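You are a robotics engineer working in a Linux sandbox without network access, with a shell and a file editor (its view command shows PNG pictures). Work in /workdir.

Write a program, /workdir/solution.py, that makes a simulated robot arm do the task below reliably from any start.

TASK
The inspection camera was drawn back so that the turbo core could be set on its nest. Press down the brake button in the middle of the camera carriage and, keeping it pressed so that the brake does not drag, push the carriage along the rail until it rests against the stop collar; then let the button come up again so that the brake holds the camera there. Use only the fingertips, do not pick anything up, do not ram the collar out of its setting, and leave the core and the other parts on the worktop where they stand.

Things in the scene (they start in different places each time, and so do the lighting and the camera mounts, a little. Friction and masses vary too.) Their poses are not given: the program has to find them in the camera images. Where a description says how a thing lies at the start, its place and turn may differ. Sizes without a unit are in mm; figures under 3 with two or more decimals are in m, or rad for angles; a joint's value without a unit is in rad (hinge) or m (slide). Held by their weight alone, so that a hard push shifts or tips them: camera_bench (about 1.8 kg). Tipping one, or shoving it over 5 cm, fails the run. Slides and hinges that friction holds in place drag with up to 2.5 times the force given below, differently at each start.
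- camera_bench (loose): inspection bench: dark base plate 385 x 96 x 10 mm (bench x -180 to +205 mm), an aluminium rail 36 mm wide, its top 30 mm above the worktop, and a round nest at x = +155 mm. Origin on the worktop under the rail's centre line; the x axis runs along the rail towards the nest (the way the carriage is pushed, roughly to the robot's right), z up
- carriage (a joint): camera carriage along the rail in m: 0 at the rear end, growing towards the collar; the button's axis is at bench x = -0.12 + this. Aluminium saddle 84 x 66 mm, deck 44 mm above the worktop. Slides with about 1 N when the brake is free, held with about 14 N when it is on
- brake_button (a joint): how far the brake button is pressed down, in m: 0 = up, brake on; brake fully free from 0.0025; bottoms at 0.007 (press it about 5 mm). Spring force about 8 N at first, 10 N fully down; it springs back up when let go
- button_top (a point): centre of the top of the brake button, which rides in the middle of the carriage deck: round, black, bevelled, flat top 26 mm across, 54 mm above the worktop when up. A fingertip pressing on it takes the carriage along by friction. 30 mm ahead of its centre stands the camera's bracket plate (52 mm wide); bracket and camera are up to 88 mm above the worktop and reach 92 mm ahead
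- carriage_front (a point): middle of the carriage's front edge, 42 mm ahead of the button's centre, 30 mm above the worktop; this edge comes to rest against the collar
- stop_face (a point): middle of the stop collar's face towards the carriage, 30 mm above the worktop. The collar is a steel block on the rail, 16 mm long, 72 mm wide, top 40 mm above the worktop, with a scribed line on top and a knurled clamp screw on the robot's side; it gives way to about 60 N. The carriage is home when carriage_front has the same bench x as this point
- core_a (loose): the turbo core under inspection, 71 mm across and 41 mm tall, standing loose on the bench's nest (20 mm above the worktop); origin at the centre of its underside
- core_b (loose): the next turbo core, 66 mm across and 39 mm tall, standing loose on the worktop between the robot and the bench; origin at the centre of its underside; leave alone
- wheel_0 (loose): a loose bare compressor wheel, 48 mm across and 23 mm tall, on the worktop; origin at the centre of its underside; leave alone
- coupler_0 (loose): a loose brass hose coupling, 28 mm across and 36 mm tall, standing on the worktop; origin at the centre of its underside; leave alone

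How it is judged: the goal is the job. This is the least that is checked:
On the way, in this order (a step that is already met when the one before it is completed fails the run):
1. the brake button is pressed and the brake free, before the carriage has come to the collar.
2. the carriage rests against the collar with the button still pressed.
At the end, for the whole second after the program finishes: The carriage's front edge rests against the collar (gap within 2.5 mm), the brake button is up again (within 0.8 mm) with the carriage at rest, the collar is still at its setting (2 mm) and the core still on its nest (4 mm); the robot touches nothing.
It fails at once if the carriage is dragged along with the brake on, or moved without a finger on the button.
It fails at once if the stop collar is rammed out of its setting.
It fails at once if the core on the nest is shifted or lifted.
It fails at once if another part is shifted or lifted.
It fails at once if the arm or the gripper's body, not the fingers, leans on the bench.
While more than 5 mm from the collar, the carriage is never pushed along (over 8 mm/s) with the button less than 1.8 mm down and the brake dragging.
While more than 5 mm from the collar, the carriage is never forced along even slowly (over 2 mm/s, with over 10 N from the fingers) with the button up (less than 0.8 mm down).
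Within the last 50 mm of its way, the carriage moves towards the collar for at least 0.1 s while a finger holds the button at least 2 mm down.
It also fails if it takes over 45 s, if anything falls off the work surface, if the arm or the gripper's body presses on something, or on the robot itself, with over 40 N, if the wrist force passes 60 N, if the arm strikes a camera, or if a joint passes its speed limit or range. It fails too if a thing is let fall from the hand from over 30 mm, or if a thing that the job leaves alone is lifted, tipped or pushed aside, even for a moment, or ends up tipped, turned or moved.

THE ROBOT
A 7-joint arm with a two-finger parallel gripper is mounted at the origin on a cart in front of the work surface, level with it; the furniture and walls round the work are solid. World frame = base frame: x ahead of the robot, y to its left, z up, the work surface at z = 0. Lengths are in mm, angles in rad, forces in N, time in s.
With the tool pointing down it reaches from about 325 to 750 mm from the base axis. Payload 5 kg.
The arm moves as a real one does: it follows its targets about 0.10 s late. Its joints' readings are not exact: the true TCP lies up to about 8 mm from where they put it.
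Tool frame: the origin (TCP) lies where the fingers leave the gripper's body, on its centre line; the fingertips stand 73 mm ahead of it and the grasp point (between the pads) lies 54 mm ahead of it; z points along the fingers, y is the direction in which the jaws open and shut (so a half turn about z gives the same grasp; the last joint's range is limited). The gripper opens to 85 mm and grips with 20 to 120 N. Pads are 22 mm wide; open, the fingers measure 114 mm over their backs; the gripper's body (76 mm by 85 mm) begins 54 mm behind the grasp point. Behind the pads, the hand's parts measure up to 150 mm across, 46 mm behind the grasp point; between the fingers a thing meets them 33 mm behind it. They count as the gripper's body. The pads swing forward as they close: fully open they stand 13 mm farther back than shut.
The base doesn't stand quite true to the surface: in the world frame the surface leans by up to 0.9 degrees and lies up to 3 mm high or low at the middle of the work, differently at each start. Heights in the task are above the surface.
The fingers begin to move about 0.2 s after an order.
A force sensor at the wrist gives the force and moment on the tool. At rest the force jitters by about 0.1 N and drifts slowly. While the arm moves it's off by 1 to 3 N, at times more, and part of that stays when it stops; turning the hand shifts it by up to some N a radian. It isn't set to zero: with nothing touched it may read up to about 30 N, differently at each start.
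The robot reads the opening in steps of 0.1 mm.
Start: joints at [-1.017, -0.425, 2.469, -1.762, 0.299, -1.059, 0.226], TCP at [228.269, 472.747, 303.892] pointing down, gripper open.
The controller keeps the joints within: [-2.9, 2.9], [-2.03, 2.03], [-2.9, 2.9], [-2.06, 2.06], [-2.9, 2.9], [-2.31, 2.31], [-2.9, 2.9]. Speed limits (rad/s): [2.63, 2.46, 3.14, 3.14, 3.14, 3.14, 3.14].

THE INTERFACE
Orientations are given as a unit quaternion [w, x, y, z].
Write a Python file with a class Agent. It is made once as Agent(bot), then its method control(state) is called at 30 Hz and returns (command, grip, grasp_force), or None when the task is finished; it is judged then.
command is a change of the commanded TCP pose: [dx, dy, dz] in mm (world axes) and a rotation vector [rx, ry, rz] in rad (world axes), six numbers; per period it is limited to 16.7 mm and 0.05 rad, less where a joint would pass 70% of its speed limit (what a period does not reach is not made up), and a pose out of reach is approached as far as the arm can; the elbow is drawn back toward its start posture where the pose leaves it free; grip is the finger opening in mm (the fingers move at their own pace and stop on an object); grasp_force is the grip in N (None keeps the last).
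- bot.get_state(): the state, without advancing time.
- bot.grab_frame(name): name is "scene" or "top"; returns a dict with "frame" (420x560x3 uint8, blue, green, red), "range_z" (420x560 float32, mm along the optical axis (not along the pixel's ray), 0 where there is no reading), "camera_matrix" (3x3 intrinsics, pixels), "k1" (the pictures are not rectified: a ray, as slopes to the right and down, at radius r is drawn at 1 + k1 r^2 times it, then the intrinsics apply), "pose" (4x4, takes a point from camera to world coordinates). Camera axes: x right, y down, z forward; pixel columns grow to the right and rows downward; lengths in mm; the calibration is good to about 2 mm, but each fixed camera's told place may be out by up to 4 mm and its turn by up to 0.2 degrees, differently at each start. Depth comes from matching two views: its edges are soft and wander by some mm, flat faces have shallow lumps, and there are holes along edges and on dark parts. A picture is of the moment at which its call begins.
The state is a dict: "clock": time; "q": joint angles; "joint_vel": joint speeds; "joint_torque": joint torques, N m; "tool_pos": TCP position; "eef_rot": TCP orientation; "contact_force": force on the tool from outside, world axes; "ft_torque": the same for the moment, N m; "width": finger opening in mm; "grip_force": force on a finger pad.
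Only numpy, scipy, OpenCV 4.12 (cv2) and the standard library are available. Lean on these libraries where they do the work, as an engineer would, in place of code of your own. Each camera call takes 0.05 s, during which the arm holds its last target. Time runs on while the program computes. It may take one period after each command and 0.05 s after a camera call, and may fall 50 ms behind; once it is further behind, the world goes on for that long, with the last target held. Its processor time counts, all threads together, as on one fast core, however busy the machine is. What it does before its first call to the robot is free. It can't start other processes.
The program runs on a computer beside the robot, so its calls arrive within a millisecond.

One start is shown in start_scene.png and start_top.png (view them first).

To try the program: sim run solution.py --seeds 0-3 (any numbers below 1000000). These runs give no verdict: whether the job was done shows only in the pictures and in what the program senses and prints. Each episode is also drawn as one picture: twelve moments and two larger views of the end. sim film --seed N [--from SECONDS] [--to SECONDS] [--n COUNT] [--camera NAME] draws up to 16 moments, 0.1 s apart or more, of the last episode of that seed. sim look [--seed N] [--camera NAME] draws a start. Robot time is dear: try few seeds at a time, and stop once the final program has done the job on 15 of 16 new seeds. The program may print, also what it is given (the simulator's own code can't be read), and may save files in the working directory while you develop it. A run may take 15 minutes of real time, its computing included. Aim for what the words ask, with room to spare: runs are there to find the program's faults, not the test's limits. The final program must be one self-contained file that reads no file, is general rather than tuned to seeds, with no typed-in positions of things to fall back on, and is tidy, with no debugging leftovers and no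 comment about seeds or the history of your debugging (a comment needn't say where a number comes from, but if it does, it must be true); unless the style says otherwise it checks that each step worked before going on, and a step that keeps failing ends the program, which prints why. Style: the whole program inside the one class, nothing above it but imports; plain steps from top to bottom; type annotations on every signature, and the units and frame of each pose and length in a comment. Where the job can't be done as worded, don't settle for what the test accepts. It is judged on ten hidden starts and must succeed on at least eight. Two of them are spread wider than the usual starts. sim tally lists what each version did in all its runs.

View /workdir/start_scene.png

View /workdir/start_top.png

```bash
cd /workdir; ls -la; sim --help; sim run --help; sim look --help; nproc; python3 -V
```

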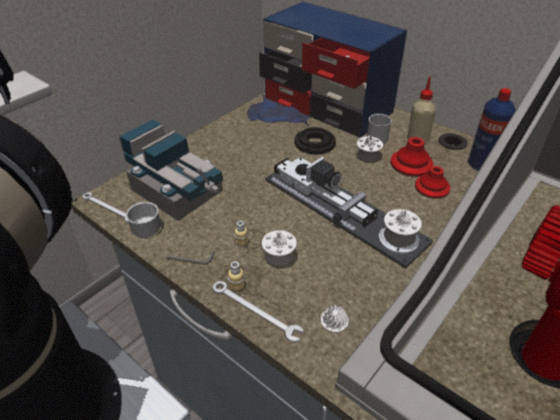

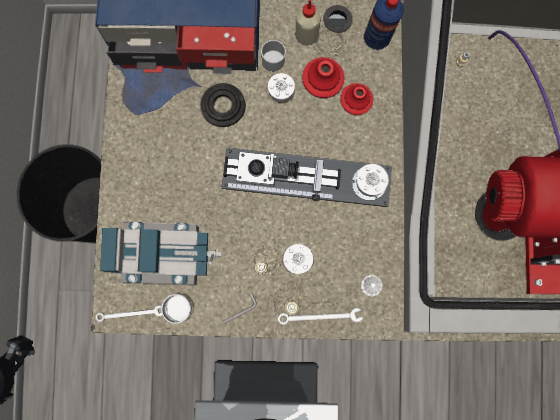

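```text
total 764
drwxr-xr-x  3 agent agent   4096 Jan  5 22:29 .
drwxr-xr-x 23 root  root    4096 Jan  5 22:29 ..
drwxr-xr-x  2 agent agent   4096 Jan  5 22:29 pics
-rw-r--r--  1 agent agent 417284 Jan  1  1970 start_scene.png
-rw-r--r--  1 agent agent 348465 Jan  1  1970 start_top.png
usage: sim [-h] {run,look,film,tally} ...

positional arguments:
  {run,look,film,tally}

options:
  -h, --help            show this help message and exit
usage: sim run [-h] [--seeds SEEDS] [--film] program

positional arguments:
  program

options:
  -h, --help     show this help message and exit
  --seeds SEEDS
  --film
usage: sim look [-h] [--seed SEED] [--camera CAMERA]

options:
  -h, --help       show this help message and exit
  --seed SEED
  --camera CAMERA
4
Python 3.13.15
```

```bash
cd /workdir; mkdir -p data; cat > dump.py <<'E'
import numpy as np, pickle, glob
class Agent:
    def __init__(s,bot): s.bot=bot
    def control(s,st):
        d={'st':st,'top':[s.bot.grab_frame('top') for _ in range(4)],'scene':[s.bot.grab_frame('scene') for _ in range(4)]}
        n=abs(hash(float(d['top'][0]['pose'][0,3])))%100000
        pickle.dump(d,open(f'/workdir/data/d{n}.pkl','wb'))
        print(n,st, d['top'][0]['pose'], d['scene'][0]['pose'],d['top'][0]['camera_matrix'],d['top'][0]['k1'],d['scene'][0]['camera_matrix'],d['scene'][0]['k1'])
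        return None
E
time sim run dump.py --seeds 0-5; ls data pics; sim look --seed 7
```

```text
seed 0: ran (1.7 s)
  peaks (forces smoothed over 0.04 s; joint_speed as a share of its limit): {'wrist_N': 0.04, 'joint_speed': 0.0}
  printed:
    31727 {'clock': 0.0, 'q': array([-1.01739234, -0.42532758,  2.46954825, -1.76270069,  0.29894757,
           -1.05869591,  0.22580226]), 'joint_vel': array([-6.45029723e-04, -2.69867967e-04, -4.45686707e-04, -4.77780021e-04,
            5.65476992e-04,  1.42993084e-03, -8.08580403e-05]), 'joint_torque': array([-3.37899774e-01,  5.50837642e+01, -1.43429196e+01,  2.31963600e+01,
           -1.44793040e+00, -4.29338742e-02,  8.63654414e-03]), 'tool_pos': array([228.22259763, 472.5519981 , 303.63907104]), 'eef_rot': array([ 3.82735621e-04,  8.46998540e-01,  5.31595047e-01, -1.80141950e-04]), 'contact_force': array([  5.15375351,   9.7848836 , -16.38198437]), 'ft_torque': array([ 0.22710251, -0.29662575, -0.1068892 ]), 'grip_force': 0.0, 'width': 85.36} [[ 4.04969778e-03 -9.89369744e-01  1.45365432e-01  3.67037807e+02]
     [-9.99973429e-01 -3.12547798e-03  6.58572543e-03  1.32167781e+01]
     [-6.06138103e-03 -1.45388240e-01 -9.89356113e-01  1.36635438e+03]
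     [ 0.00000000e+00  0.00000000e+00  0.00000000e+00  1.00000000e+00]] [[ 6.58742040e-01 -5.04005084e-01  5.58603437e-01 -1.18517652e+01]
     [-7.51727967e-01 -4.10270183e-01  5.16317190e-01 -5.10669352e+02]
     [-3.10481544e-02 -7.60037665e-01 -6.49136935e-01  6.95863607e+02]
     [ 0.00000000e+00  0.00000000e+00  0.00000000e+00  1.00000000e+00]] [[616.26463153   0.         275.43087613]
     [  0.         616.26463153 221.4056182 ]
     [  0.           0.           1.        ]] -0.13799677620529288 [[480.01774564   0.         278.5654512 ]
     [  0.         480.01774564 204.2164749 ]
     [  0.           0.           1.        ]] -0.01739216518005533
seed 1: ran (1.7 s)
  peaks (forces smoothed over 0.04 s; joint_speed as a share of its limit): {'wrist_N': 0.02, 'joint_speed': 0.0}
  printed:
    89441 {'clock': 0.0, 'q': array([-1.01738523, -0.42532503,  2.46955087, -1.76270462,  0.29894934,
           -1.05869315,  0.22579917]), 'joint_vel': array([-6.55785125e-04, -5.45126318e-06,  8.79370724e-04,  5.98492011e-04,
            4.23443757e-04,  5.21107283e-04,  5.54208364e-04]), 'joint_torque': array([-1.06114793e+00,  5.49583722e+01, -1.15537472e+01,  2.33246025e+01,
           -1.47945113e+00,  4.42834834e-03,  8.57235905e-03]), 'tool_pos': array([228.21797977, 472.55298085, 303.63825034]), 'eef_rot': array([ 3.81465300e-04,  8.46995696e-01,  5.31599580e-01, -1.81373219e-04]), 'contact_force': array([ 1.42380396, -9.41422307, -4.22663679]), 'ft_torque': array([-0.0985169 ,  0.03510177, -0.12158572]), 'grip_force': 0.0, 'width': 85.36} [[-1.91764010e-02 -9.93887051e-01  1.08723483e-01  3.85844847e+02]
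     [-9.99793458e-01  1.83301630e-02 -8.77757549e-03  1.42967876e+01]
     [ 6.73099943e-03 -1.08869350e-01 -9.94033278e-01  1.36262117e+03]
     [ 0.00000000e+00  0.00000000e+00  0.00000000e+00  1.00000000e+00]] [[ 6.64534866e-01 -4.94524947e-01  5.60212895e-01  1.20360790e+01]
     [-7.47181157e-01 -4.29036411e-01  5.07590462e-01 -4.86462524e+02]
     [-1.06644168e-02 -7.55892079e-01 -6.54609376e-01  7.08908486e+02]
     [ 0.00000000e+00  0.00000000e+00  0.00000000e+00  1.00000000e+00]] [[616.26463153   0.         275.43087613]
     [  0.         616.26463153 221.4056182 ]
     [  0.           0.           1.        ]] -0.13799677620529288 [[480.01774564   0.         278.5654512 ]
     [  0.         480.01774564 204.2164749 ]
     [  0.           0.           1.        ]] -0.01739216518005533
seed 2: ran (1.7 s)
  peaks (forces smoothed over 0.04 s; joint_speed as a share of its limit): {'wrist_N': 0.02, 'joint_speed': 0.0}
  printed:
    59741 {'clock': 0.0, 'q': array([-1.0173907 , -0.42488052,  2.46954915, -1.76270072,  0.2989461 ,
           -1.05869094,  0.22580041]), 'joint_vel': array([ 4.62080326e-04,  1.89107879e-04,  5.45203469e-04, -9.22916670e-04,
            3.86986825e-04,  7.41706016e-04, -4.28186756e-07]), 'joint_torque': array([-1.60433010e-01,  6.05395184e+01, -1.13267365e+01,  2.31791537e+01,
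           -1.43535467e+00, -4.82574636e-02, -1.53508001e-03]), 'tool_pos': array([228.20833037, 472.57629602, 303.7651348 ]), 'eef_rot': array([ 1.57913525e-04,  8.46997236e-01,  5.31597240e-01, -1.76546449e-04]), 'contact_force': array([ -0.38641131,  -3.51669106, -14.08146524]), 'ft_torque': array([ 0.14106972,  0.18435183, -0.05072829]), 'grip_force': 0.0, 'width': 85.36} [[-2.88445241e-02 -9.89259266e-01  1.43297238e-01  3.49791434e+02]
     [-9.99441462e-01  3.09626387e-02  1.25729143e-02 -7.82145725e+00]
     [-1.68747326e-02 -1.42854541e-01 -9.89599830e-01  1.38607933e+03]
     [ 0.00000000e+00  0.00000000e+00  0.00000000e+00  1.00000000e+00]] [[ 6.68617697e-01 -4.84495210e-01  5.64105280e-01 -1.79163564e+01]
     [-7.43600397e-01 -4.32602458e-01  5.09817185e-01 -5.14080798e+02]
     [-2.97065307e-03 -7.60341703e-01 -6.49516489e-01  7.00438088e+02]
     [ 0.00000000e+00  0.00000000e+00  0.00000000e+00  1.00000000e+00]] [[616.26463153   0.         275.43087613]
     [  0.         616.26463153 221.4056182 ]
     [  0.           0.           1.        ]] -0.13799677620529288 [[480.01774564   0.         278.5654512 ]
     [  0.         480.01774564 204.2164749 ]
     [  0.           0.           1.        ]] -0.01739216518005533
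seed 3: ran (1.7 s)
  peaks (forces smoothed over 0.04 s; joint_speed as a share of its limit): {'wrist_N': 0.04, 'joint_speed': 0.0}
  printed:
    64988 {'clock': 0.0, 'q': array([-1.01740151, -0.42488073,  2.46954245, -1.7627046 ,  0.2989482 ,
           -1.05869308,  0.22580074]), 'joint_vel': array([ 1.17223240e-04,  3.21655501e-04, -1.73639394e-04, -8.53153626e-04,
           -5.95092229e-06,  3.89114149e-04,  6.73937758e-05]), 'joint_torque': array([ 1.03731417e+00,  5.95508976e+01, -1.09218253e+01,  2.33437566e+01,
           -1.39636662e+00, -3.46776384e-02,  1.05101574e-02]), 'tool_pos': array([228.21556499, 472.57062752, 303.7648062 ]), 'eef_rot': array([ 1.59650972e-04,  8.47002359e-01,  5.31589077e-01, -1.77683725e-04]), 'contact_force': array([4.64466835, 0.04738274, 0.56278021]), 'ft_torque': array([ 0.00285753, -0.06423111, -0.03317861]), 'grip_force': 0.0, 'width': 85.36} [[-1.23822530e-02 -9.89614709e-01  1.43211063e-01  3.48385168e+02]
     [-9.99874634e-01  1.36675629e-02  7.99463784e-03  9.98484821e-02]
     [-9.86895740e-03 -1.43094117e-01 -9.89659880e-01  1.37739981e+03]
     [ 0.00000000e+00  0.00000000e+00  0.00000000e+00  1.00000000e+00]] [[ 6.95635552e-01 -4.43478246e-01  5.65170969e-01 -1.76515878e+01]
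     [-7.17859074e-01 -4.59486704e-01  5.23020380e-01 -4.98574238e+02]
     [ 2.77403852e-02 -7.69544680e-01 -6.37990170e-01  6.99129390e+02]
     [ 0.00000000e+00  0.00000000e+00  0.00000000e+00  1.00000000e+00]] [[616.26463153   0.         275.43087613]
     [  0.         616.26463153 221.4056182 ]
     [  0.           0.           1.        ]] -0.13799677620529288 [[480.01774564   0.         278.5654512 ]
     [  0.         480.01774564 204.2164749 ]
     [  0.           0.           1.        ]] -0.01739216518005533
seed 4: ran (1.7 s)
  peaks (forces smoothed over 0.04 s; joint_speed as a share of its limit): {'wrist_N': 0.06, 'joint_speed': 0.0}
  printed:
    30398 {'clock': 0.0, 'q': array([-1.01738762, -0.42487971,  2.46954981, -1.76270357,  0.2989492 ,
           -1.05869427,  0.2257977 ]), 'joint_vel': array([-1.55542729e-04, -3.22052104e-04, -4.74010543e-04, -1.70515614e-04,
            2.26155229e-04,  9.33850502e-05, -1.36668300e-04]), 'joint_torque': array([-7.13955060e-01,  6.00822010e+01, -1.14372072e+01,  2.33763922e+01,
           -1.86933613e+00,  1.59178579e-02, -3.80081982e-03]), 'tool_pos': array([228.20565763, 472.57483452, 303.7643096 ]), 'eef_rot': array([ 1.58838456e-04,  8.46996136e-01,  5.31598991e-01, -1.79626272e-04]), 'contact_force': array([-11.63444874,  -1.0331741 ,  -3.48470462]), 'ft_torque': array([ 0.01373632,  0.35683827, -0.12795674]), 'grip_force': 0.0, 'width': 85.36} [[-3.13171556e-02 -9.89836968e-01  1.38715580e-01  3.82696792e+02]
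     [-9.99481862e-01  2.99812079e-02 -1.17104445e-02  1.52744679e+01]
     [ 7.43257021e-03 -1.39010444e-01 -9.90263022e-01  1.36258297e+03]
     [ 0.00000000e+00  0.00000000e+00  0.00000000e+00  1.00000000e+00]] [[ 6.61289997e-01 -5.08402751e-01  5.51563399e-01  5.96104251e+00]
     [-7.50130276e-01 -4.47868777e-01  4.86536871e-01 -4.82189352e+02]
     [-3.28659025e-04 -7.35486371e-01 -6.77539438e-01  7.30864913e+02]
     [ 0.00000000e+00  0.00000000e+00  0.00000000e+00  1.00000000e+00]] [[616.26463153   0.         275.43087613]
     [  0.         616.26463153 221.4056182 ]
     [  0.           0.           1.        ]] -0.13799677620529288 [[480.01774564   0.         278.5654512 ]
     [  0.         480.01774564 204.2164749 ]
     [  0.           0.           1.        ]] -0.01739216518005533
seed 5: ran (1.7 s)
  peaks (forces smoothed over 0.04 s; joint_speed as a share of its limit): {'wrist_N': 0.03, 'joint_speed': 0.0}
  printed:
    29464 {'clock': 0.0, 'q': array([-1.0173891 , -0.42533007,  2.46954994, -1.76270161,  0.29894849,
           -1.05869434,  0.22579743]), 'joint_vel': array([-0.00033479, -0.00058024,  0.00016277,  0.00012065,  0.00032731,
           -0.00126773, -0.00043179]), 'joint_torque': array([-4.62207202e-01,  5.54013414e+01, -1.14367823e+01,  2.30961305e+01,
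           -1.45138098e+00, -6.03672170e-02,  1.25261427e-02]), 'tool_pos': array([228.22036906, 472.55283719, 303.63783262]), 'eef_rot': array([ 3.83494211e-04,  8.46996170e-01,  5.31598822e-01, -1.80490103e-04]), 'contact_force': array([  2.18891939, -11.49072095,  -2.2649324 ]), 'ft_torque': array([-0.689711  , -0.2241643 ,  0.47967795]), 'grip_force': 0.0, 'width': 85.36} [[-1.83762864e-02 -9.88154311e-01  1.52359347e-01  3.44892419e+02]
     [-9.99762745e-01  1.99428234e-02  8.75995091e-03 -5.65636383e+00]
     [-1.16946588e-02 -1.52162224e-01 -9.88286341e-01  1.38667702e+03]
     [ 0.00000000e+00  0.00000000e+00  0.00000000e+00  1.00000000e+00]] [[ 6.47798281e-01 -4.86428321e-01  5.86297601e-01 -5.89352619e+00]
     [-7.61527986e-01 -3.92464908e-01  5.15796881e-01 -4.87414000e+02]
     [-2.07969765e-02 -7.80614364e-01 -6.24666872e-01  6.92404453e+02]
     [ 0.00000000e+00  0.00000000e+00  0.00000000e+00  1.00000000e+00]] [[616.26463153   0.         275.43087613]
     [  0.         616.26463153 221.4056182 ]
     [  0.           0.           1.        ]] -0.13799677620529288 [[480.01774564   0.         278.5654512 ]
     [  0.         480.01774564 204.2164749 ]
     [  0.           0.           1.        ]] -0.01739216518005533
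6 run
data:
d29464.pkl
d30398.pkl
d31727.pkl
d59741.pkl
d64988.pkl
d89441.pkl

pics:
picture: /workdir/pics/look_1.png

real	0m25.195s
user	0m0.046s
sys	0m0.011s
```

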